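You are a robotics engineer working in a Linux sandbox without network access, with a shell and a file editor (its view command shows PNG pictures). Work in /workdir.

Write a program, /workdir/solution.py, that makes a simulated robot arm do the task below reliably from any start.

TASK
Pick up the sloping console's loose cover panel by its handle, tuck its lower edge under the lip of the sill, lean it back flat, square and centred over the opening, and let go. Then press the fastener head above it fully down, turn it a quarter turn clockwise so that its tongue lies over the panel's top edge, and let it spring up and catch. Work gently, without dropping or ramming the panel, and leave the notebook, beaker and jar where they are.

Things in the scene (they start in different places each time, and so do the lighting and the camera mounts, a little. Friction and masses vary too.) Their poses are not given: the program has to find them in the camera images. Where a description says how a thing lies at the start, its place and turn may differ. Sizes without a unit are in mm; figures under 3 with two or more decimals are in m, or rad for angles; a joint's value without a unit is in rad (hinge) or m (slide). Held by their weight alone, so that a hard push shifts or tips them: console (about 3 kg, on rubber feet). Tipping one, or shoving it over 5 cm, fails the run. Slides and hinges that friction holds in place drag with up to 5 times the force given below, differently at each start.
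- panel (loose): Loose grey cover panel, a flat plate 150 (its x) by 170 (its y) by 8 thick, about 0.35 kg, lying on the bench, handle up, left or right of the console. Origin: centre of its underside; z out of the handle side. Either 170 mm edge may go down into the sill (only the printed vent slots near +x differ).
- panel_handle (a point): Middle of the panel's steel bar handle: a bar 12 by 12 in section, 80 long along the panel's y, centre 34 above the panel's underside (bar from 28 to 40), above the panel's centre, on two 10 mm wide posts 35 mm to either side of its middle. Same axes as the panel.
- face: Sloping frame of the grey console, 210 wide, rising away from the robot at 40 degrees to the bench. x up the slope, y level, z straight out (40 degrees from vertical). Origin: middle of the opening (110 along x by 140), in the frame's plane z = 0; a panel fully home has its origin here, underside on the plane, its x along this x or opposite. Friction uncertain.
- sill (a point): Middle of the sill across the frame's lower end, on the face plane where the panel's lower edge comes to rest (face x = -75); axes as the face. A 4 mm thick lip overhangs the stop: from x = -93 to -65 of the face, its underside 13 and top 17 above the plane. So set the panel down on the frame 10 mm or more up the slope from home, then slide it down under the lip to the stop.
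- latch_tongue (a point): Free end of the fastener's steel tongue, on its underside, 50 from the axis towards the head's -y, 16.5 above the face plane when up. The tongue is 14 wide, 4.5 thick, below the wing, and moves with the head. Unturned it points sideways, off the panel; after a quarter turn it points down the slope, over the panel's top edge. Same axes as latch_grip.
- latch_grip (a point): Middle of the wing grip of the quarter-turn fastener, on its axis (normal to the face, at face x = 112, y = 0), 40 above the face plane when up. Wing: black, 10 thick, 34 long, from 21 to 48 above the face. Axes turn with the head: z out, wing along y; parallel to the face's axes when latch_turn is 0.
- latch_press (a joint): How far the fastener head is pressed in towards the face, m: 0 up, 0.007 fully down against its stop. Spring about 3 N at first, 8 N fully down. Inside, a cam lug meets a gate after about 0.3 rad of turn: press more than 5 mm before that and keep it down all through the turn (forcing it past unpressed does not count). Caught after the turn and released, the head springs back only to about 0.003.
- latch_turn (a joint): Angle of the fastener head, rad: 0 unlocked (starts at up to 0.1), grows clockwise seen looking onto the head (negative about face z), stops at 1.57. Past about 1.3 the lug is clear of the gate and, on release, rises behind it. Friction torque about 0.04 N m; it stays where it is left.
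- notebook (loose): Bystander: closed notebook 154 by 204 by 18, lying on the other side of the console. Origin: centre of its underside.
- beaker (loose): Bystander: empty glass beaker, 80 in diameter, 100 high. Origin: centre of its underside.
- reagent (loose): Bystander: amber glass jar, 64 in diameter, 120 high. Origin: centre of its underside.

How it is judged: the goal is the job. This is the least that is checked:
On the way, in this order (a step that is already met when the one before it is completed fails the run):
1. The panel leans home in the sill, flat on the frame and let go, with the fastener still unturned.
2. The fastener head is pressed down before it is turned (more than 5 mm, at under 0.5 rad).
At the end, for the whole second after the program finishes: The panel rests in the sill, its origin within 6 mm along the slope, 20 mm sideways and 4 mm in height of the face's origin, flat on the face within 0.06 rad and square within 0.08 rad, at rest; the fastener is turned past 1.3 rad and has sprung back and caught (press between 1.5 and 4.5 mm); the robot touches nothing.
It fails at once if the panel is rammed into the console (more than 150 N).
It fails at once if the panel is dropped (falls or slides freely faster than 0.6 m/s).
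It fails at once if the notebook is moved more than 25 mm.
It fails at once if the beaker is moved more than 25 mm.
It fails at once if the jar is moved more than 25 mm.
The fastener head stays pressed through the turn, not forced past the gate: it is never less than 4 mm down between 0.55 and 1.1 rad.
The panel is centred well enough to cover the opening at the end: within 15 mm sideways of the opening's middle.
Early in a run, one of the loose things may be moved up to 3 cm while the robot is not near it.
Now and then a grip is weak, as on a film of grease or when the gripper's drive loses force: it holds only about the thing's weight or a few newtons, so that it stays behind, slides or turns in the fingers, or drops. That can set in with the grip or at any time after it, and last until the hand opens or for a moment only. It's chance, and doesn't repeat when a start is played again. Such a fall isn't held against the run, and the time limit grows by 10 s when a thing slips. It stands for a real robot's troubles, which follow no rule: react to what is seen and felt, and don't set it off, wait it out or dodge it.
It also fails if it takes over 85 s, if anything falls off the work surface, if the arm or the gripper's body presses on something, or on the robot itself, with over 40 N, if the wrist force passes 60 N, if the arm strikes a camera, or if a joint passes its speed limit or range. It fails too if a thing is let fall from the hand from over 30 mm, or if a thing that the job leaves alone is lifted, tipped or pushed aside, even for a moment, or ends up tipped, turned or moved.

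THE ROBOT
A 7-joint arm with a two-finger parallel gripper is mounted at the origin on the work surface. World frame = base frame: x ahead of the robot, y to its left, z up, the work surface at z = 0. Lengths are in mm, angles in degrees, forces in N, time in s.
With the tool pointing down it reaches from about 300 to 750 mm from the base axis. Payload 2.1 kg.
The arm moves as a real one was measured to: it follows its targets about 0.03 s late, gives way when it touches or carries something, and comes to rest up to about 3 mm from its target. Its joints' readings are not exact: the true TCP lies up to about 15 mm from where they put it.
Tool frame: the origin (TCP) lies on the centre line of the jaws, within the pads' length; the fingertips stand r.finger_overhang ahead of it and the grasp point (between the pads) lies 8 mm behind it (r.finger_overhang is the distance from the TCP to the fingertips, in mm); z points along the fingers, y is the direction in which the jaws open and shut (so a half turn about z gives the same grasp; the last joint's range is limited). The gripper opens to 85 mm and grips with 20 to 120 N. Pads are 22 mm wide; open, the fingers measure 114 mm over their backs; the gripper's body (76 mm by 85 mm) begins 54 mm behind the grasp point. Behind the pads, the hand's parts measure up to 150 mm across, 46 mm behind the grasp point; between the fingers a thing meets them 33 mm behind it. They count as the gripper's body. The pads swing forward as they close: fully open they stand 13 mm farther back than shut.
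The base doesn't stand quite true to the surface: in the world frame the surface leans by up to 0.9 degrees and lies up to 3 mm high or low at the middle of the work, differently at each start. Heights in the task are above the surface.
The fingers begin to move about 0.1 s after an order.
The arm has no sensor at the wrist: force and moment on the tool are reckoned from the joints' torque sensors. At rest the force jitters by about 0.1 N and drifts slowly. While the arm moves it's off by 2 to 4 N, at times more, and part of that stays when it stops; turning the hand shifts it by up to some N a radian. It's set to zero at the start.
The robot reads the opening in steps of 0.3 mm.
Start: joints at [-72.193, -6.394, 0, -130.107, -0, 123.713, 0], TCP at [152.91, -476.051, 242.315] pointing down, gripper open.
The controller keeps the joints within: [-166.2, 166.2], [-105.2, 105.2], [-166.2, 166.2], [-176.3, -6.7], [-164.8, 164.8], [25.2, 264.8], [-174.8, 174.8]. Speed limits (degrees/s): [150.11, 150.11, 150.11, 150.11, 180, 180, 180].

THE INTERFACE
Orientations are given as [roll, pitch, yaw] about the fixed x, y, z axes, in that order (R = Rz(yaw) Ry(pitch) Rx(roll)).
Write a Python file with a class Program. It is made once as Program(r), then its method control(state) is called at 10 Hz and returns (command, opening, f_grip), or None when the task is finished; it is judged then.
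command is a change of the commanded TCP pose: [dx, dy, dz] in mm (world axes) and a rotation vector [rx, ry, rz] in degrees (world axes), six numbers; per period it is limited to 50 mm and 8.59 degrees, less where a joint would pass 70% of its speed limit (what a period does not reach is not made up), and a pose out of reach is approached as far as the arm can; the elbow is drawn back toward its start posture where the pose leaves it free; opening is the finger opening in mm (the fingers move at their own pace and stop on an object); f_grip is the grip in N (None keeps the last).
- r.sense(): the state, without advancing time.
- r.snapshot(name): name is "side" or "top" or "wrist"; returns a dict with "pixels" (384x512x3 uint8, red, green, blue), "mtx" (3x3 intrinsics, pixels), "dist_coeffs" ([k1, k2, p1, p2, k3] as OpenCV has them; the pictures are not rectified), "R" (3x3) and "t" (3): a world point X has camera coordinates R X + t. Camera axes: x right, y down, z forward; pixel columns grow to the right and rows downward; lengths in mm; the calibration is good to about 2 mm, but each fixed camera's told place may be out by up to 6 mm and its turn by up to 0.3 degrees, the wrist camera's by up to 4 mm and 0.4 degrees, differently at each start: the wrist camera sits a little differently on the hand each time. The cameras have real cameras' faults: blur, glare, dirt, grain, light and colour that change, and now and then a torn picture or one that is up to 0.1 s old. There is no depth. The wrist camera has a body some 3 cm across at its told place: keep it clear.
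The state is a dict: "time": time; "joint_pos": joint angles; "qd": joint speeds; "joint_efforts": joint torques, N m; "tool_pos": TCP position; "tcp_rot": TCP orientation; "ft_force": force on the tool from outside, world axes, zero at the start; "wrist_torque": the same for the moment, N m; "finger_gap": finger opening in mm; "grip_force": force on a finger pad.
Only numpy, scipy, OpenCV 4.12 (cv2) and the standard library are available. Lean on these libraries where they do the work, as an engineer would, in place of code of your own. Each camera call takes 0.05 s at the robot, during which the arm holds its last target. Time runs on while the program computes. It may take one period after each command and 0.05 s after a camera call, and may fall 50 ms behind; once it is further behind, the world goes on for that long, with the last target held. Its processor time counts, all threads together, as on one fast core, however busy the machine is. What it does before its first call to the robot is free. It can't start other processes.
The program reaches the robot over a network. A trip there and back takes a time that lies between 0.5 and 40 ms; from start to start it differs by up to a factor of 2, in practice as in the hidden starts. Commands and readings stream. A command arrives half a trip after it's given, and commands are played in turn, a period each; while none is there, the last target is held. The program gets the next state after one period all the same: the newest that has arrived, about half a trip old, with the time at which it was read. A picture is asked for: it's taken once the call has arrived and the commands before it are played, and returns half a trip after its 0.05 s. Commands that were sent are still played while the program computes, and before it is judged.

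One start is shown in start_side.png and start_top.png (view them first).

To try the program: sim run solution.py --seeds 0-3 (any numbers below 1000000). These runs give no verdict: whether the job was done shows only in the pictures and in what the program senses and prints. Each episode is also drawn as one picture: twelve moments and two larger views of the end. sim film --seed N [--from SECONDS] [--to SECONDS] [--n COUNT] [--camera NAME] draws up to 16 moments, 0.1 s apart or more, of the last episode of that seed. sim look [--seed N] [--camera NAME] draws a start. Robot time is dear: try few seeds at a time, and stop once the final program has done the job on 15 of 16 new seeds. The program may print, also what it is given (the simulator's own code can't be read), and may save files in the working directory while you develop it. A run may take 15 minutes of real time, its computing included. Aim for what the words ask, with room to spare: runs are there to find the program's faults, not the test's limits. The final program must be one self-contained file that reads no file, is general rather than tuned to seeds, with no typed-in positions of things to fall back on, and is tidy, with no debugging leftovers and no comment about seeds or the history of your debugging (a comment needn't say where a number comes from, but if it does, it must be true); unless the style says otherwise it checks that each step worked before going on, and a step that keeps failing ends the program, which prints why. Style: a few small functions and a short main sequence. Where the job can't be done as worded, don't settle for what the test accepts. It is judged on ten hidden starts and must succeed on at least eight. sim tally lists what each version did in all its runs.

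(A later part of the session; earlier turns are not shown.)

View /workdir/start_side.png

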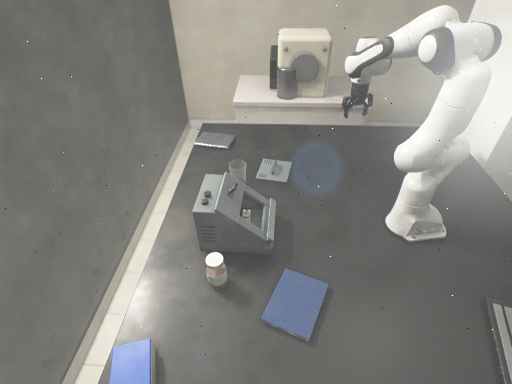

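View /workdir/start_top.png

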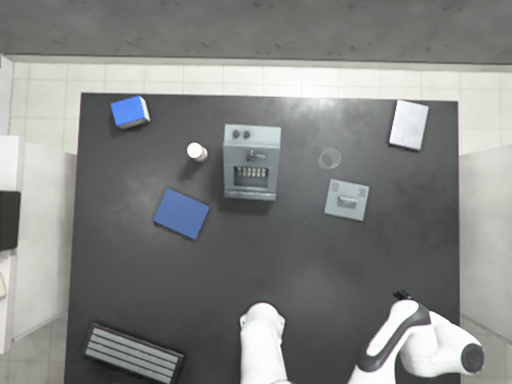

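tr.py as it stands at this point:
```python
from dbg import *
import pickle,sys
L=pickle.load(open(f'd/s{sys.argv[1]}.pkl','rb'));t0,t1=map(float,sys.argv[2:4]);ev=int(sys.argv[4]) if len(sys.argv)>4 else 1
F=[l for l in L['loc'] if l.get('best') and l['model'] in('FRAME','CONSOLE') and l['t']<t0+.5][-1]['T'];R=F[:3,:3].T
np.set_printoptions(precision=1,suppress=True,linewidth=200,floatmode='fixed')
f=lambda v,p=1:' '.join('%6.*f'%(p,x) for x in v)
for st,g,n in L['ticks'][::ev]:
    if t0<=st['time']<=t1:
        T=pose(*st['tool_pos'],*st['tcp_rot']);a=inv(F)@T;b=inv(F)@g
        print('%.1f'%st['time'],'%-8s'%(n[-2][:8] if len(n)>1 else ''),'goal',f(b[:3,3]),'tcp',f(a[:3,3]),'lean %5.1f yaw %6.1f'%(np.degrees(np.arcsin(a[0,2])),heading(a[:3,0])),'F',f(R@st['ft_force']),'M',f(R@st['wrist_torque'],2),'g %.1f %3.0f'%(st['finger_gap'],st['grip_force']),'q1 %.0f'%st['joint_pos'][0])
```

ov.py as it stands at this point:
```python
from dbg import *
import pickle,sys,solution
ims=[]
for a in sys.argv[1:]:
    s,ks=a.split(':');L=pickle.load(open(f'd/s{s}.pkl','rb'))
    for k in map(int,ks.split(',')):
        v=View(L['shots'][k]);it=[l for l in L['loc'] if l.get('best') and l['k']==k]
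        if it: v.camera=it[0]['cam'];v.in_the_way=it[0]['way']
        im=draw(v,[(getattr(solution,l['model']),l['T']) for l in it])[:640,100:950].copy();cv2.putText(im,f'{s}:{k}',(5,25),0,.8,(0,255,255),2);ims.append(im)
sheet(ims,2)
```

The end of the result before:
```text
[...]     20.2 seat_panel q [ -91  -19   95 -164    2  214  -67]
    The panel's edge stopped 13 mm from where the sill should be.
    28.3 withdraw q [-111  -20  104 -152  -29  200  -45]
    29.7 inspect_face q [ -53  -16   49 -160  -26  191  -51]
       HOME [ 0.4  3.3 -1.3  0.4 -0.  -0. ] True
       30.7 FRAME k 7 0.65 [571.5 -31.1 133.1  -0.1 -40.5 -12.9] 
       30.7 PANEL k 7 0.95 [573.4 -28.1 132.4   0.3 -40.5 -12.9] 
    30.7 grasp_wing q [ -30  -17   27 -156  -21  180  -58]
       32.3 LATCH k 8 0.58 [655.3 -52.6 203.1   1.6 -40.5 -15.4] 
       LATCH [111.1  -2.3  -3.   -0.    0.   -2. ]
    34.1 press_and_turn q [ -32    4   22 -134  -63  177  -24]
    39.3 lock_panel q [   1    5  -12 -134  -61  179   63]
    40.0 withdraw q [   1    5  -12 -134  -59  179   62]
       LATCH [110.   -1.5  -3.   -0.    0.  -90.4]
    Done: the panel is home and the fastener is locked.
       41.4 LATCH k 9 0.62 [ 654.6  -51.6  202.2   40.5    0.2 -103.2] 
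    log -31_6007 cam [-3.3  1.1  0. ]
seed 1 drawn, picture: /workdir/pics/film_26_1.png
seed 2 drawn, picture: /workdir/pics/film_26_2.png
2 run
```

```bash
cd /workdir; python3 tr.py 1 43.8 52.2;python3 tr.py 2 20.5 29 2; python3 tr.py 2 33.5 40.5 2; python3 ov.py 1:2,13,14,15 2:7,8,9,2
```

View /workdir/m.png

View /workdir/pics/film_26_2.png

```text
43.9 wait     goal  112.0   -0.0   75.0 tcp  111.5    0.6   75.7 lean  -0.0 yaw  -90.0 F    0.3   -0.0    1.2 M  -0.08   0.85  -0.02 g 45.1   0 q1 8
44.0 wait     goal  112.0   -0.0   75.0 tcp  111.4    0.3   75.7 lean  -0.0 yaw  -90.0 F   -0.8   -0.4    2.5 M  -0.19   0.91  -0.07 g 45.1   0 q1 7
44.0 follow   goal  111.5    0.1   75.1 tcp  111.4    0.4   75.7 lean  -0.0 yaw  -90.0 F   -0.8    0.1    2.4 M  -0.15   0.93  -0.08 g 45.1   0 q1 7
44.4 follow   goal  111.7   -0.5   73.3 tcp  111.4    0.4   75.7 lean  -0.0 yaw  -90.0 F   -0.8    0.2    2.8 M  -0.18   0.93  -0.08 g 45.1   0 q1 7
44.5 follow   goal  112.1   -1.5   70.4 tcp  111.2    0.3   75.2 lean  -0.0 yaw  -90.1 F   -2.1   -0.7    1.4 M  -0.07   0.93  -0.15 g 35.6   0 q1 6
44.6 follow   goal  112.4   -2.7   66.3 tcp  111.0   -0.6   73.2 lean  -0.1 yaw  -90.3 F   -2.2    0.3    0.8 M   0.01   0.92  -0.19 g 28.0   0 q1 6
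44.7 follow   goal  112.8   -3.6   61.5 tcp  111.3   -1.8   69.5 lean  -0.2 yaw  -90.7 F   -3.0    1.2    2.6 M  -0.13   0.99  -0.27 g 28.0   0 q1 6
44.8 follow   goal  112.9   -4.1   56.6 tcp  111.8   -2.8   64.7 lean  -0.2 yaw  -91.0 F   -1.6    0.3    2.3 M  -0.13   0.94  -0.15 g 28.0   0 q1 5
44.9 follow   goal  113.0   -4.3   51.6 tcp  111.9   -3.5   59.6 lean  -0.2 yaw  -91.2 F   -0.6    0.9    3.4 M  -0.21   0.95  -0.07 g 28.0   0 q1 5
45.0 follow   goal  113.0   -4.3   46.6 tcp  112.0   -3.9   54.6 lean  -0.2 yaw  -91.3 F   -1.9    0.3    3.0 M  -0.19   0.97  -0.17 g 28.0   0 q1 5
45.1 follow   goal  113.0   -4.3   41.9 tcp  112.1   -3.9   49.7 lean  -0.2 yaw  -91.3 F   -1.2    0.1    2.8 M  -0.19   0.95  -0.10 g 28.0   0 q1 4
45.2 follow   goal  113.0   -4.3   38.4 tcp  112.1   -3.8   44.8 lean  -0.2 yaw  -91.3 F   -1.0    1.1    2.7 M  -0.16   0.94  -0.12 g 28.0   0 q1 4
45.3 follow   goal  113.0   -4.3   36.1 tcp  112.1   -3.8   40.2 lean  -0.2 yaw  -91.3 F    0.2    0.9    1.0 M  -0.04   0.87  -0.01 g 28.0   0 q1 3
45.4 follow   goal  113.0   -4.3   35.0 tcp  112.2   -4.0   37.1 lean  -0.2 yaw  -91.3 F   -0.3    1.0    1.7 M  -0.09   0.90  -0.06 g 28.0   0 q1 2
45.5 follow   goal  113.0   -4.3   34.9 tcp  112.4   -4.0   35.5 lean  -0.2 yaw  -91.3 F   -2.4    0.9    1.7 M  -0.08   0.95  -0.22 g 28.0   0 q1 2
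45.6 wait     goal  113.0   -4.3   34.9 tcp  112.6   -4.0   35.1 lean  -0.1 yaw  -91.3 F   -2.4    0.3    2.3 M  -0.15   0.97  -0.19 g 28.0   0 q1 2
45.7 wait     goal  113.0   -4.3   34.9 tcp  112.8   -3.9   35.2 lean  -0.1 yaw  -91.4 F   -2.3   -0.7    2.5 M  -0.18   0.98  -0.16 g 28.0   0 q1 1
45.8 wait     goal  112.9   -3.9   35.2 tcp  112.9   -3.9   35.2 lean  -0.1 yaw  -91.4 F   -2.1   -0.9    2.2 M  -0.16   0.96  -0.13 g 28.0   0 q1 1
45.9 wait     goal  112.9   -3.9   35.2 tcp  113.1   -3.9   35.2 lean  -0.0 yaw  -91.3 F   -2.1    0.6    3.1 M  -0.19   0.98  -0.18 g 28.0   0 q1 0
46.0 wait     goal  112.9   -3.9   35.2 tcp  113.2   -4.0   35.3 lean  -0.0 yaw  -91.3 F   -3.5    0.5    2.9 M  -0.20   1.01  -0.29 g 18.5   0 q1 0
46.1 wait     goal  112.9   -3.9   35.2 tcp  112.0   -4.1   34.9 lean  -0.1 yaw  -91.3 F   -3.7    1.8    3.7 M   0.20   1.89  -0.19 g 8.7  61 q1 -0
46.2 feel     goal  112.9   -3.9   34.2 tcp  112.0   -4.0   35.0 lean  -0.1 yaw  -91.3 F   -4.1   -0.3    4.7 M  -0.05   1.40  -0.26 g 8.7  61 q1 -1
46.3 feel     goal  112.9   -3.9   33.2 tcp  112.0   -4.1   35.0 lean  -0.1 yaw  -91.3 F   -4.0    0.3    5.5 M  -0.06   1.57  -0.23 g 8.7  61 q1 -1
46.4 feel     goal  112.9   -3.9   32.2 tcp  111.9   -4.0   34.8 lean  -0.1 yaw  -91.3 F   -3.0    0.0    5.9 M  -0.08   1.34  -0.20 g 8.7  61 q1 -1
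46.5 feel     goal  112.9   -3.9   31.2 tcp  111.9   -4.0   34.1 lean  -0.1 yaw  -91.3 F   -3.1   -0.6    5.6 M  -0.05   1.32  -0.21 g 8.7  61 q1 -2
46.6 feel     goal  112.9   -3.9   30.2 tcp  111.9   -4.0   33.1 lean  -0.1 yaw  -91.3 F   -4.2   -0.5    7.2 M  -0.09   1.40  -0.29 g 8.7  61 q1 -2
46.7 feel     goal  112.9   -3.9   29.2 tcp  111.9   -4.0   32.2 lean  -0.1 yaw  -91.3 F   -2.7    0.6    7.2 M   0.03   1.40  -0.18 g 8.7  61 q1 -3
46.8 feel     goal  112.9   -3.9   28.2 tcp  111.9   -4.0   31.5 lean  -0.1 yaw  -91.3 F   -2.6    0.6    7.5 M   0.05   1.41  -0.18 g 8.7  61 q1 -3
46.9 feel     goal  112.9   -3.9   27.2 tcp  111.9   -4.0   30.7 lean  -0.1 yaw  -91.3 F   -2.3    1.7    8.0 M   0.10   1.45  -0.15 g 8.7  61 q1 -3
47.0 feel     goal  112.9   -3.9   26.2 tcp  111.8   -4.0   29.8 lean  -0.1 yaw  -91.3 F   -2.7    0.9    9.1 M   0.06   1.51  -0.16 g 8.7  62 q1 -4
47.1 feel     goal  112.9   -3.9   25.2 tcp  111.8   -4.0   29.0 lean  -0.1 yaw  -91.3 F   -2.9    1.6    9.8 M   0.10   1.55  -0.19 g 8.7  62 q1 -4
47.2 feel     goal  112.9   -3.9   24.2 tcp  111.8   -4.0   28.2 lean  -0.1 yaw  -91.3 F   -4.9    1.4   14.2 M   0.30   1.78  -0.26 g 8.7  63 q1 -4
47.3 feel     goal  112.9   -3.9   23.2 tcp  111.9   -4.0   28.2 lean  -0.1 yaw  -91.3 F   -6.5    2.0   14.7 M   0.38   2.15  -0.30 g 8.7  63 q1 -5
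47.4 wait     goal  112.9   -3.9   23.2 tcp  111.9   -4.0   28.1 lean  -0.1 yaw  -91.3 F   -7.2    1.6   18.3 M   0.40   2.42  -0.26 g 8.7  63 q1 -5
47.5 wait     goal  112.9   -3.9   23.2 tcp  111.9   -4.0   28.1 lean  -0.1 yaw  -91.3 F   -7.2    1.8   19.2 M   0.41   2.46  -0.27 g 8.7  63 q1 -5
47.6 press_an goal  112.9   -3.9   23.2 tcp  111.9   -4.0   28.1 lean  -0.1 yaw  -91.3 F   -7.1    1.6   19.3 M   0.42   2.46  -0.24 g 8.7  63 q1 -6
47.7 press_an goal  112.9   -3.9   23.2 tcp  111.8   -4.1   28.1 lean  -0.1 yaw  -92.8 F   -4.9    3.0   19.5 M   0.65   2.47   0.17 g 8.7  63 q1 -6
47.8 press_an goal  112.9   -3.9   23.2 tcp  111.6   -4.1   28.0 lean  -0.1 yaw  -95.9 F   -6.2    2.3   21.3 M   0.58   2.64   0.12 g 8.7  64 q1 -6
47.9 press_an goal  112.8   -3.9   23.2 tcp  111.5   -4.1   28.0 lean  -0.1 yaw  -98.9 F   -6.2    3.3   21.6 M   0.81   2.75   0.14 g 8.7  64 q1 -6
48.0 press_an goal  112.8   -3.8   23.2 tcp  111.3   -4.1   27.9 lean  -0.1 yaw -101.8 F   -6.6    3.5   24.6 M   0.80   2.99   0.15 g 8.7  64 q1 -6
48.1 press_an goal  112.7   -3.8   23.2 tcp  111.1   -4.1   28.0 lean  -0.1 yaw -104.8 F   -7.4    3.3   24.0 M   0.83   3.04   0.12 g 8.7  64 q1 -5
48.2 press_an goal  112.5   -3.8   23.2 tcp  110.9   -4.0   28.0 lean  -0.2 yaw -107.8 F   -9.2    3.8   23.2 M   0.93   3.08  -0.00 g 8.7  64 q1 -5
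48.3 press_an goal  112.4   -3.7   23.2 tcp  110.8   -4.0   28.0 lean  -0.2 yaw -110.8 F   -8.2    4.0   24.2 M   0.90   3.13   0.06 g 8.7  64 q1 -5
48.4 press_an goal  112.2   -3.7   23.2 tcp  110.6   -3.9   28.0 lean  -0.2 yaw -113.9 F   -9.4    4.3   23.7 M   0.95   3.17  -0.01 g 8.7  64 q1 -5
48.5 press_an goal  112.1   -3.7   23.2 tcp  110.4   -3.8   28.0 lean  -0.2 yaw -116.9 F   -8.5    2.8   23.6 M   0.93   3.17   0.11 g 8.7  64 q1 -5
48.6 press_an goal  111.8   -3.6   23.2 tcp  110.2   -3.7   28.0 lean  -0.2 yaw -119.9 F  -10.8    5.2   24.3 M   0.99   3.27  -0.13 g 8.7  64 q1 -4
48.7 press_an goal  111.5   -3.5   23.2 tcp  110.0   -3.6   28.0 lean  -0.2 yaw -122.9 F  -10.0    4.5   24.0 M   1.00   3.23  -0.04 g 8.7  64 q1 -4
48.8 press_an goal  111.4   -3.4   23.2 tcp  109.8   -3.5   28.0 lean  -0.2 yaw -125.9 F   -9.3    3.6   23.1 M   1.03   3.14   0.07 g 8.7  64 q1 -4
48.9 press_an goal  111.2   -3.3   23.2 tcp  109.6   -3.4   28.0 lean  -0.2 yaw -128.9 F   -9.3    4.7   24.5 M   1.00   3.24   0.00 g 8.7  64 q1 -4
49.0 press_an goal  111.0   -3.3   23.2 tcp  109.5   -3.3   28.0 lean  -0.2 yaw -131.9 F   -9.4    2.7   23.8 M   1.00   3.20   0.14 g 8.7  64 q1 -4
49.1 press_an goal  110.7   -3.3   23.2 tcp  109.3   -3.2   28.0 lean  -0.2 yaw -134.9 F   -9.9    2.9   23.2 M   1.07   3.16   0.14 g 8.7  64 q1 -4
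49.2 press_an goal  110.5   -3.1   23.2 tcp  109.2   -3.0   28.0 lean  -0.2 yaw -137.9 F   -9.8    6.6   23.7 M   1.17   3.18  -0.12 g 8.7  64 q1 -3
49.3 press_an goal  110.2   -3.1   23.2 tcp  109.0   -2.9   28.0 lean  -0.2 yaw -140.9 F  -10.7    2.9   21.8 M   1.15   3.05   0.15 g 8.7  64 q1 -3
49.4 press_an goal  109.9   -3.1   23.2 tcp  108.9   -2.7   28.0 lean  -0.2 yaw -143.9 F  -10.9    4.0   23.0 M   1.15   3.12   0.07 g 8.7  64 q1 -3
49.5 press_an goal  109.7   -3.0   23.2 tcp  108.7   -2.6   28.0 lean  -0.2 yaw -146.9 F  -10.4    4.1   23.1 M   1.18   3.08   0.10 g 8.7  64 q1 -3
49.6 press_an goal  109.4   -2.9   23.2 tcp  108.6   -2.4   28.0 lean  -0.2 yaw -149.9 F  -10.4    4.8   24.2 M   1.20   3.13   0.07 g 8.7  64 q1 -3
49.7 press_an goal  109.2   -2.9   23.2 tcp  108.5   -2.3   28.0 lean  -0.2 yaw -152.9 F   -9.7    2.2   23.1 M   1.18   3.01   0.31 g 8.7  64 q1 -3
49.8 press_an goal  109.0   -2.9   23.2 tcp  108.4   -2.1   28.0 lean  -0.2 yaw -155.9 F   -9.6    3.7   24.1 M   1.26   3.07   0.22 g 8.7  64 q1 -3
49.9 press_an goal  108.7   -2.7   23.2 tcp  108.3   -1.9   28.0 lean  -0.2 yaw -158.8 F  -10.6    6.6   24.5 M   1.36   3.09   0.00 g 8.7  64 q1 -3
50.0 press_an goal  108.4   -2.5   23.2 tcp  108.2   -1.7   28.0 lean  -0.1 yaw -161.8 F  -10.5    6.0   23.0 M   1.36   2.93   0.06 g 8.7  64 q1 -3
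50.1 press_an goal  108.2   -2.4   23.2 tcp  108.1   -1.5   28.0 lean  -0.1 yaw -164.8 F  -10.4    5.6   24.2 M   1.36   2.99   0.13 g 8.7  64 q1 -2
50.2 press_an goal  108.0   -2.3   23.2 tcp  108.0   -1.3   28.0 lean  -0.1 yaw -167.8 F   -9.7    4.8   23.4 M   1.33   2.86   0.21 g 8.7  64 q1 -2
50.3 press_an goal  107.7   -2.0   23.2 tcp  107.9   -1.1   28.0 lean  -0.1 yaw -170.8 F  -10.8    6.9   23.4 M   1.43   2.86   0.06 g 8.7  64 q1 -2
50.4 press_an goal  107.4   -1.9   23.2 tcp  107.9   -0.9   28.0 lean  -0.1 yaw -173.8 F  -10.5    5.9   22.7 M   1.38   2.74   0.17 g 8.7  64 q1 -2
50.5 press_an goal  107.3   -1.7   23.2 tcp  107.8   -0.7   28.0 lean  -0.1 yaw -176.8 F   -8.6    5.8   23.5 M   1.41   2.71   0.18 g 8.7  64 q1 -2
50.6 wait     goal  107.3   -1.7   23.2 tcp  107.8   -0.6   28.0 lean  -0.1 yaw -179.1 F   -9.5    5.0   22.4 M   1.36   2.59   0.28 g 8.7  64 q1 -2
50.7 wait     goal  107.3   -1.7   23.2 tcp  107.8   -0.5   28.1 lean  -0.1 yaw -179.9 F  -10.1    6.4   22.4 M   1.38   2.59   0.17 g 8.7  64 q1 -2
50.8 wait     goal  107.3   -1.7   23.2 tcp  107.7   -0.4   28.1 lean  -0.1 yaw -179.9 F   -9.9    5.9   21.9 M   1.21   2.59   0.16 g 8.7  64 q1 -2
50.9 wait     goal  107.3   -1.7   23.2 tcp  107.7   -0.5   28.1 lean  -0.1 yaw -179.9 F   -9.5    5.9   21.0 M   1.21   2.51   0.14 g 8.7  64 q1 -2
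51.0 relax    goal  107.4   -1.3   24.7 tcp  107.7   -0.5   28.1 lean  -0.1 yaw -179.9 F   -9.2    6.1   20.5 M   1.19   2.47   0.13 g 8.7  64 q1 -3
51.1 relax    goal  107.5   -1.0   26.2 tcp  107.8   -0.5   28.1 lean  -0.1 yaw -179.9 F   -9.2    5.8   18.9 M   1.11   2.42   0.13 g 8.7  63 q1 -3
51.2 relax    goal  107.7   -0.6   27.6 tcp  107.8   -0.4   28.2 lean  -0.2 yaw -179.9 F   -8.9    5.1   14.5 M   0.85   2.17   0.13 g 8.7  63 q1 -3
51.3 wait     goal  107.7   -0.6   27.6 tcp  107.8   -0.4   28.4 lean  -0.2 yaw -179.9 F   -8.5    4.2   10.2 M   0.60   1.95   0.16 g 8.7  62 q1 -4
51.4 wait     goal  107.7   -0.6   27.6 tcp  107.8   -0.3   28.4 lean  -0.2 yaw -179.9 F   -8.1    4.3    8.8 M   0.51   1.86   0.11 g 8.7  62 q1 -4
51.5 wait     goal  107.7   -0.6   27.6 tcp  107.8   -0.3   28.4 lean  -0.2 yaw -179.9 F   -8.5    4.0    8.3 M   0.51   1.84   0.15 g 8.7  62 q1 -4
51.6 wait     goal  107.7   -0.6   27.6 tcp  107.8   -0.3   28.5 lean  -0.2 yaw -179.9 F   -8.4    4.2    8.2 M   0.50   1.82   0.13 g 8.7  62 q1 -5
51.7 wait     goal  107.7   -0.6   27.6 tcp  107.9   -0.5   28.3 lean  -0.2 yaw  180.0 F   -5.6    3.2    0.7 M   0.06   1.04  -0.06 g 18.2   0 q1 -5
51.8 wait     goal  107.7   -0.6   27.6 tcp  107.6   -0.9   27.7 lean  -0.2 yaw  180.0 F   -5.1    3.0    1.7 M   0.09   1.12  -0.07 g 33.3   0 q1 -5
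51.9 follow   goal  107.7   -0.6   29.6 tcp  107.7   -0.8   27.7 lean  -0.2 yaw  180.0 F   -5.1    3.1    1.7 M   0.10   1.11  -0.08 g 40.0   0 q1 -5
52.0 follow   goal  107.7   -0.6   35.3 tcp  108.0   -0.9   27.8 lean  -0.2 yaw  180.0 F   -6.3    3.0    1.1 M   0.07   1.11  -0.04 g 40.0   0 q1 -6
52.1 follow   goal  107.7   -0.6   44.6 tcp  108.7   -1.7   29.2 lean  -0.1 yaw  180.0 F   -5.6    2.9   -0.4 M   0.06   1.04  -0.04 g 40.0   0 q1 -6
20.6 follow   goal   13.9   -0.9   70.8 tcp   13.8   -1.0   75.6 lean  12.3 yaw   90.1 F   -7.0    0.9   -2.9 M  -0.01   1.92   0.08 g 10.4  80 q1 -92
20.8 follow   goal   14.2   -0.9   61.5 tcp   14.2   -1.6   69.6 lean  12.2 yaw   90.1 F   -5.3    1.0   -1.5 M  -0.04   1.89   0.09 g 10.4  80 q1 -96
21.0 follow   goal   14.4   -1.0   54.3 tcp   14.7   -2.0   59.9 lean  12.2 yaw   90.0 F   -5.3    1.0   -2.6 M  -0.07   1.95   0.09 g 10.4  80 q1 -101
21.2 follow   goal   14.5   -1.0   52.1 tcp   14.9   -1.7   53.7 lean  12.1 yaw   90.0 F   -6.3    0.2   -1.1 M   0.00   1.80   0.03 g 10.4  80 q1 -103
21.4 wait     goal   14.5   -1.0   52.1 tcp   14.5   -0.9   51.8 lean  12.1 yaw   89.9 F   -5.7    1.0   -2.7 M   0.02   1.97   0.07 g 10.4  80 q1 -104
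21.6 wait     goal   14.5   -1.0   52.1 tcp   14.9   -1.9   51.6 lean  12.1 yaw   89.9 F   -5.2    0.7   -2.2 M  -0.06   1.92   0.08 g 10.4  80 q1 -104
21.8 feel     goal   14.7   -1.3   50.4 tcp   14.7   -1.3   51.6 lean  12.1 yaw   89.9 F   -4.9    0.6   -1.8 M  -0.01   1.92   0.06 g 10.4  80 q1 -103
22.0 feel     goal   14.7   -1.3   48.0 tcp   14.7   -1.1   50.7 lean  12.1 yaw   89.9 F   -4.5   -0.8   -2.3 M   0.10   2.01  -0.02 g 10.4  80 q1 -103
22.2 feel     goal   14.7   -1.3   45.6 tcp   15.0   -1.6   48.3 lean  12.1 yaw   89.9 F   -5.4    1.3   -1.3 M  -0.08   1.86   0.12 g 10.4  80 q1 -104
22.4 feel     goal   14.7   -1.3   43.2 tcp   14.9   -1.5   45.9 lean  12.1 yaw   89.9 F   -4.9    0.6   -1.9 M  -0.02   1.95   0.07 g 10.4  80 q1 -105
22.6 feel     goal   14.7   -1.3   40.8 tcp   15.0   -1.5   43.5 lean  12.2 yaw   89.9 F   -6.1   -1.4   -2.7 M   0.10   1.93  -0.09 g 10.4  80 q1 -106
22.8 feel     goal   14.7   -1.3   38.4 tcp   15.0   -1.5   41.1 lean  12.2 yaw   89.9 F   -5.3   -0.6   -0.9 M   0.03   1.84  -0.00 g 10.4  80 q1 -106
23.0 feel     goal   14.7   -1.3   36.0 tcp   15.3   -1.6   39.2 lean  12.2 yaw   89.9 F   -5.2    0.5    2.0 M  -0.05   1.82   0.09 g 10.4  80 q1 -107
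23.2 wait     goal   14.7   -1.3   36.0 tcp   15.6   -1.8   37.8 lean  12.3 yaw   89.9 F   -4.9   -1.4    5.6 M  -0.07   1.69   0.01 g 10.4  80 q1 -107
23.4 relax    goal   15.1   -1.4   36.9 tcp   15.5   -1.5   37.7 lean  12.3 yaw   89.9 F   -5.3    0.0    6.1 M   0.00   1.70   0.09 g 10.4  80 q1 -107
23.6 wait     goal   15.3   -1.5   37.3 tcp   15.5   -1.3   37.9 lean  12.3 yaw   90.0 F   -5.9   -0.2    4.1 M   0.10   1.99   0.08 g 10.4  80 q1 -107
23.8 feel     goal   13.8   -1.5   37.3 tcp   15.5   -1.2   38.1 lean  12.3 yaw   89.9 F   -6.2   -0.4    3.5 M   0.17   1.87   0.05 g 10.4  80 q1 -107
24.0 feel     goal   10.8   -1.5   37.3 tcp   15.2   -1.2   38.1 lean  12.4 yaw   89.9 F   -3.9    0.3    3.8 M   0.12   1.64   0.06 g 10.4  80 q1 -107
24.2 feel     goal    7.8   -1.5   37.3 tcp   12.2   -1.1   38.3 lean  12.4 yaw   89.9 F   -1.1    0.1    2.4 M  -0.03   1.28  -0.01 g 10.4  80 q1 -107
24.4 feel     goal    4.8   -1.5   37.3 tcp   11.7   -1.1   38.8 lean  12.6 yaw   89.9 F    0.4   -0.3    1.8 M   0.18   0.98  -0.05 g 10.4  80 q1 -107
24.6 feel     goal    1.8   -1.5   37.3 tcp   11.1   -1.1   39.3 lean  12.8 yaw   89.9 F    3.0   -0.5    2.7 M   0.15   0.28  -0.07 g 10.4  80 q1 -107
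24.8 feel     goal   -1.2   -1.5   37.3 tcp   10.5   -1.1   39.9 lean  13.1 yaw   89.9 F    4.0   -0.6    3.7 M   0.08  -0.55  -0.10 g 10.4  80 q1 -107
25.0 wait     goal   -1.2   -1.5   37.3 tcp   10.0   -1.1   40.3 lean  13.4 yaw   89.9 F    7.0   -1.4    3.8 M   0.08  -0.93  -0.14 g 10.4  80 q1 -107
25.2 relax    goal    2.5   -1.4   38.3 tcp   10.1   -1.1   40.4 lean  13.4 yaw   89.9 F    5.7   -1.1    2.3 M   0.11  -0.61  -0.11 g 10.4  80 q1 -107
25.4 wait     goal    4.4   -1.3   38.8 tcp   10.5   -1.1   40.3 lean  13.2 yaw   89.9 F    1.4   -0.7   -0.4 M   0.18   0.31  -0.11 g 10.4  80 q1 -106
25.6 follow   goal    4.4   -1.3   38.6 tcp    5.3   -1.3   39.2 lean  12.3 yaw   90.0 F   -3.7    0.4    0.0 M   0.13   2.02   0.02 g 10.4  80 q1 -106
25.8 follow   goal    4.4   -1.2   37.1 tcp    4.9   -1.2   39.0 lean  12.2 yaw   90.0 F   -3.0    0.1   -0.1 M   0.08   1.96   0.04 g 10.4  80 q1 -106
26.0 follow   goal    4.4   -1.1   34.2 tcp    4.5   -0.5   37.3 lean  10.9 yaw   89.8 F   -3.4    0.3    1.7 M   0.07   1.84   0.06 g 10.4  80 q1 -106
26.2 follow   goal    5.0   -1.0   31.4 tcp    5.1   -0.3   34.5 lean   9.0 yaw   89.8 F   -3.7   -1.4    2.8 M   0.21   1.70  -0.07 g 10.4  80 q1 -107
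26.4 follow   goal    6.1   -1.0   28.9 tcp    5.9   -0.3   31.9 lean   7.0 yaw   89.8 F   -5.9   -0.6    2.9 M   0.16   1.57  -0.04 g 10.4  80 q1 -107
26.6 follow   goal    7.2   -1.0   26.4 tcp    7.0   -0.3   29.4 lean   5.0 yaw   89.8 F   -5.6   -2.3    0.8 M   0.36   1.73  -0.18 g 10.4  80 q1 -108
26.8 follow   goal    8.2   -1.0   23.9 tcp    8.0   -0.4   27.1 lean   3.0 yaw   89.7 F   -5.5   -0.1    1.5 M   0.30   1.66  -0.05 g 10.4  80 q1 -109
27.0 follow   goal    8.7   -1.0   22.6 tcp    8.9   -0.6   24.9 lean   1.2 yaw   89.7 F   -6.7    0.9    2.0 M   0.24   1.74   0.11 g 10.4  80 q1 -110
27.2 follow   goal    8.8   -1.0   22.4 tcp    9.0   -0.7   24.7 lean   0.5 yaw   89.7 F   -8.0   -0.6    7.8 M   0.08   1.85   0.08 g 10.4  81 q1 -111
27.4 wait     goal    8.8   -1.0   22.4 tcp    9.0   -0.6   24.6 lean   0.5 yaw   89.8 F   -8.1   -0.9    9.4 M  -0.05   1.78   0.04 g 10.4  81 q1 -111
27.6 relax    goal    8.8   -0.9   22.9 tcp    9.0   -0.6   24.6 lean   0.5 yaw   89.8 F   -7.8   -1.5    8.5 M  -0.03   1.80  -0.01 g 10.4  81 q1 -111
27.8 wait     goal    8.8   -0.9   23.1 tcp    9.0   -0.7   24.7 lean   0.5 yaw   89.8 F   -7.8   -0.5    6.8 M   0.11   1.86   0.04 g 10.4  81 q1 -111
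28.0 wait     goal    8.8   -0.9   23.1 tcp    9.0   -0.7   24.7 lean   0.4 yaw   89.8 F   -8.1   -0.5    7.5 M   0.09   1.95   0.04 g 10.4  81 q1 -111
28.2 wait     goal    8.8   -0.9   23.1 tcp   10.3   -0.7   24.6 lean   0.5 yaw   89.8 F   -4.3    1.1    1.5 M  -0.22   0.94   0.14 g 21.3   0 q1 -111
28.4 follow   goal    8.8   -0.9   25.1 tcp   12.4   -0.6   24.4 lean   0.6 yaw   89.8 F   -1.8   -0.2    1.2 M  -0.04   0.71   0.02 g 40.0   0 q1 -111
28.6 follow   goal    8.8   -1.0   40.1 tcp   13.0   -0.9   27.6 lean   0.7 yaw   89.9 F   -3.4   -0.2   -2.8 M  -0.01   1.19   0.02 g 40.0   1 q1 -109
28.8 follow   goal    8.8   -1.1   63.6 tcp   13.7   -0.4   46.6 lean   0.8 yaw   89.9 F   -3.6    0.2   -0.7 M  -0.04   1.11   0.04 g 40.0   1 q1 -96
29.0 follow   goal    8.8   -1.2   80.6 tcp   14.1    0.2   70.0 lean   0.8 yaw   89.8 F   -3.9    0.8   -1.2 M  -0.07   0.87   0.08 g 40.0   0 q1 -77
33.5 follow   goal  111.1   -2.3   36.0 tcp  110.3   -2.2   39.5 lean  -0.2 yaw   88.0 F   -4.2    1.3    2.5 M  -0.11   0.55   0.09 g 28.0   0 q1 -40
33.7 follow   goal  111.1   -2.3   35.0 tcp  110.7   -2.3   35.3 lean  -0.1 yaw   88.0 F   -1.8   -0.7    2.1 M  -0.03   0.69  -0.03 g 28.0   0 q1 -37
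33.9 wait     goal  111.1   -2.3   35.0 tcp  110.6   -2.3   34.6 lean  -0.2 yaw   88.1 F   -2.3   -0.6    1.8 M  -0.01   0.70  -0.03 g 28.0   0 q1 -35
34.1 wait     goal  110.6   -2.3   34.2 tcp  110.6   -2.3   34.2 lean  -0.2 yaw   88.0 F   -1.7   -0.2    0.3 M  -0.02   0.83  -0.00 g 28.0   0 q1 -32
34.3 wait     goal  110.6   -2.3   34.2 tcp  110.6   -2.1   33.8 lean  -0.2 yaw   88.0 F   -1.9   -0.0    0.4 M  -0.02   0.81   0.01 g 17.1   0 q1 -30
34.5 feel     goal  110.6   -2.3   33.2 tcp  110.5   -2.1   34.0 lean  -0.2 yaw   87.9 F   -3.3    0.0    2.0 M  -0.11   1.19  -0.12 g 8.7  61 q1 -28
34.7 feel     goal  110.6   -2.3   31.2 tcp  110.5   -2.1   33.8 lean  -0.1 yaw   87.9 F   -3.3    0.8    3.0 M   0.01   0.97  -0.14 g 8.7  61 q1 -27
34.9 feel     goal  110.6   -2.3   29.2 tcp  110.5   -2.0   32.8 lean  -0.1 yaw   87.9 F   -3.3   -1.0    4.6 M   0.06   0.92  -0.26 g 8.7  61 q1 -25
35.1 feel     goal  110.6   -2.3   27.2 tcp  110.5   -2.0   30.9 lean  -0.1 yaw   87.9 F   -4.5    0.7    6.1 M  -0.03   0.96  -0.14 g 8.7  61 q1 -23
35.3 feel     goal  110.6   -2.3   25.2 tcp  110.5   -2.0   29.3 lean  -0.1 yaw   87.9 F   -2.9    1.1    6.5 M  -0.05   1.16  -0.09 g 8.7  61 q1 -22
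35.5 feel     goal  110.6   -2.3   23.2 tcp  110.5   -2.0   27.6 lean  -0.1 yaw   87.9 F   -4.3    0.2    8.9 M  -0.05   1.09  -0.18 g 8.7  61 q1 -20
35.7 feel     goal  110.6   -2.3   21.2 tcp  110.5   -2.0   26.9 lean  -0.0 yaw   87.9 F   -4.7    0.3   13.3 M  -0.20   1.64  -0.11 g 8.7  62 q1 -19
35.9 wait     goal  110.6   -2.3   20.2 tcp  110.5   -1.9   26.8 lean   0.1 yaw   87.9 F   -5.3   -0.0   18.7 M  -0.34   2.06  -0.11 g 8.7  63 q1 -17
36.1 press_an goal  110.5   -2.3   20.2 tcp  110.6   -1.9   26.7 lean   0.1 yaw   88.0 F   -6.9   -0.1   22.2 M  -0.45   2.29  -0.09 g 8.7  63 q1 -16
36.3 press_an goal  110.3   -2.3   20.5 tcp  110.5   -1.9   26.7 lean   0.2 yaw   83.3 F   -8.4   -0.6   26.6 M  -0.52   2.42   0.23 g 8.7  64 q1 -15
36.5 press_an goal  110.0   -2.3   20.8 tcp  110.5   -1.9   26.7 lean   0.1 yaw   77.3 F   -7.1   -1.0   23.7 M  -0.43   2.41   0.18 g 8.7  64 q1 -13
36.7 press_an goal  109.9   -2.3   21.1 tcp  110.4   -1.9   26.8 lean   0.1 yaw   71.3 F   -6.1    0.8   24.1 M  -0.49   2.27   0.30 g 8.7  63 q1 -12
36.9 press_an goal  109.8   -2.3   21.2 tcp  110.3   -1.8   26.8 lean   0.1 yaw   65.3 F   -6.2    0.3   23.1 M  -0.42   2.25   0.23 g 8.7  63 q1 -10
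37.1 press_an goal  109.7   -2.3   21.3 tcp  110.3   -1.7   26.8 lean   0.1 yaw   59.3 F   -6.4    1.1   22.8 M  -0.41   2.21   0.24 g 8.7  63 q1 -9
37.3 press_an goal  109.7   -2.3   21.3 tcp  110.2   -1.7   26.8 lean   0.1 yaw   53.3 F   -5.3    0.3   22.8 M  -0.35   2.23   0.21 g 8.7  63 q1 -8
37.5 press_an goal  109.6   -2.3   21.5 tcp  110.2   -1.6   26.9 lean   0.1 yaw   47.3 F   -5.8   -0.6   24.4 M  -0.38   2.10   0.11 g 8.7  63 q1 -7
37.7 press_an goal  109.6   -2.3   21.5 tcp  110.1   -1.5   26.9 lean   0.1 yaw   41.3 F   -5.0    0.4   22.0 M  -0.28   2.23   0.19 g 8.7  63 q1 -5
37.9 press_an goal  109.6   -2.3   21.5 tcp  110.1   -1.5   26.9 lean   0.1 yaw   35.3 F   -5.9   -1.1   22.2 M  -0.18   2.21   0.05 g 8.7  63 q1 -4
38.1 press_an goal  109.6   -2.3   21.5 tcp  110.0   -1.4   26.9 lean   0.1 yaw   29.3 F   -5.0   -0.1   21.1 M  -0.12   2.28   0.14 g 8.7  63 q1 -3
38.3 press_an goal  109.6   -2.3   21.5 tcp  110.0   -1.3   26.9 lean   0.1 yaw   23.3 F   -5.0    1.4   22.0 M  -0.21   2.24   0.13 g 8.7  63 q1 -3
38.5 press_an goal  109.6   -2.3   21.5 tcp  110.0   -1.2   26.9 lean   0.1 yaw   17.3 F   -4.7    1.3   21.1 M  -0.11   2.23   0.14 g 8.7  63 q1 -2
38.7 press_an goal  109.6   -2.3   21.5 tcp  110.0   -1.1   26.9 lean   0.1 yaw   11.3 F   -3.6    1.1   20.8 M  -0.06   2.24   0.20 g 8.7  63 q1 -1
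38.9 press_an goal  109.6   -2.3   21.5 tcp  110.0   -1.1   26.9 lean   0.1 yaw    5.3 F   -4.1    0.4   18.6 M   0.14   2.18   0.13 g 8.7  63 q1 0
39.1 wait     goal  109.6   -2.3   21.5 tcp  110.0   -1.0   27.0 lean   0.0 yaw    0.5 F   -3.9    0.6   17.6 M   0.17   2.08   0.11 g 8.7  63 q1 1
39.3 wait     goal  109.6   -2.3   21.5 tcp  110.0   -0.9   27.0 lean   0.1 yaw    0.2 F   -4.3   -0.3   18.0 M   0.12   2.05   0.08 g 8.7  63 q1 1
39.5 relax    goal  109.7   -1.9   23.2 tcp  109.9   -0.9   27.0 lean   0.1 yaw    0.2 F   -4.3   -0.4   17.7 M   0.16   2.04   0.08 g 8.7  63 q1 1
39.7 relax    goal  109.9   -1.1   26.4 tcp  110.0   -0.8   27.1 lean   0.0 yaw    0.1 F   -3.2   -1.3   12.8 M   0.02   1.82   0.11 g 8.7  62 q1 1
39.9 wait     goal  109.9   -1.1   26.4 tcp  110.1   -0.8   27.5 lean  -0.1 yaw    0.1 F   -3.6   -0.2    8.0 M  -0.02   1.51   0.02 g 8.7  61 q1 1
40.1 wait     goal  109.9   -1.1   26.4 tcp  110.1   -0.8   27.6 lean  -0.1 yaw    0.1 F   -3.3   -0.7    8.1 M   0.01   1.48   0.04 g 8.7  61 q1 1
40.3 wait     goal  109.9   -1.1   26.4 tcp  110.5   -6.0   27.0 lean  -0.2 yaw   -0.1 F   -1.0    0.4   -0.6 M  -0.23   0.87  -0.12 g 34.4   0 q1 1
```

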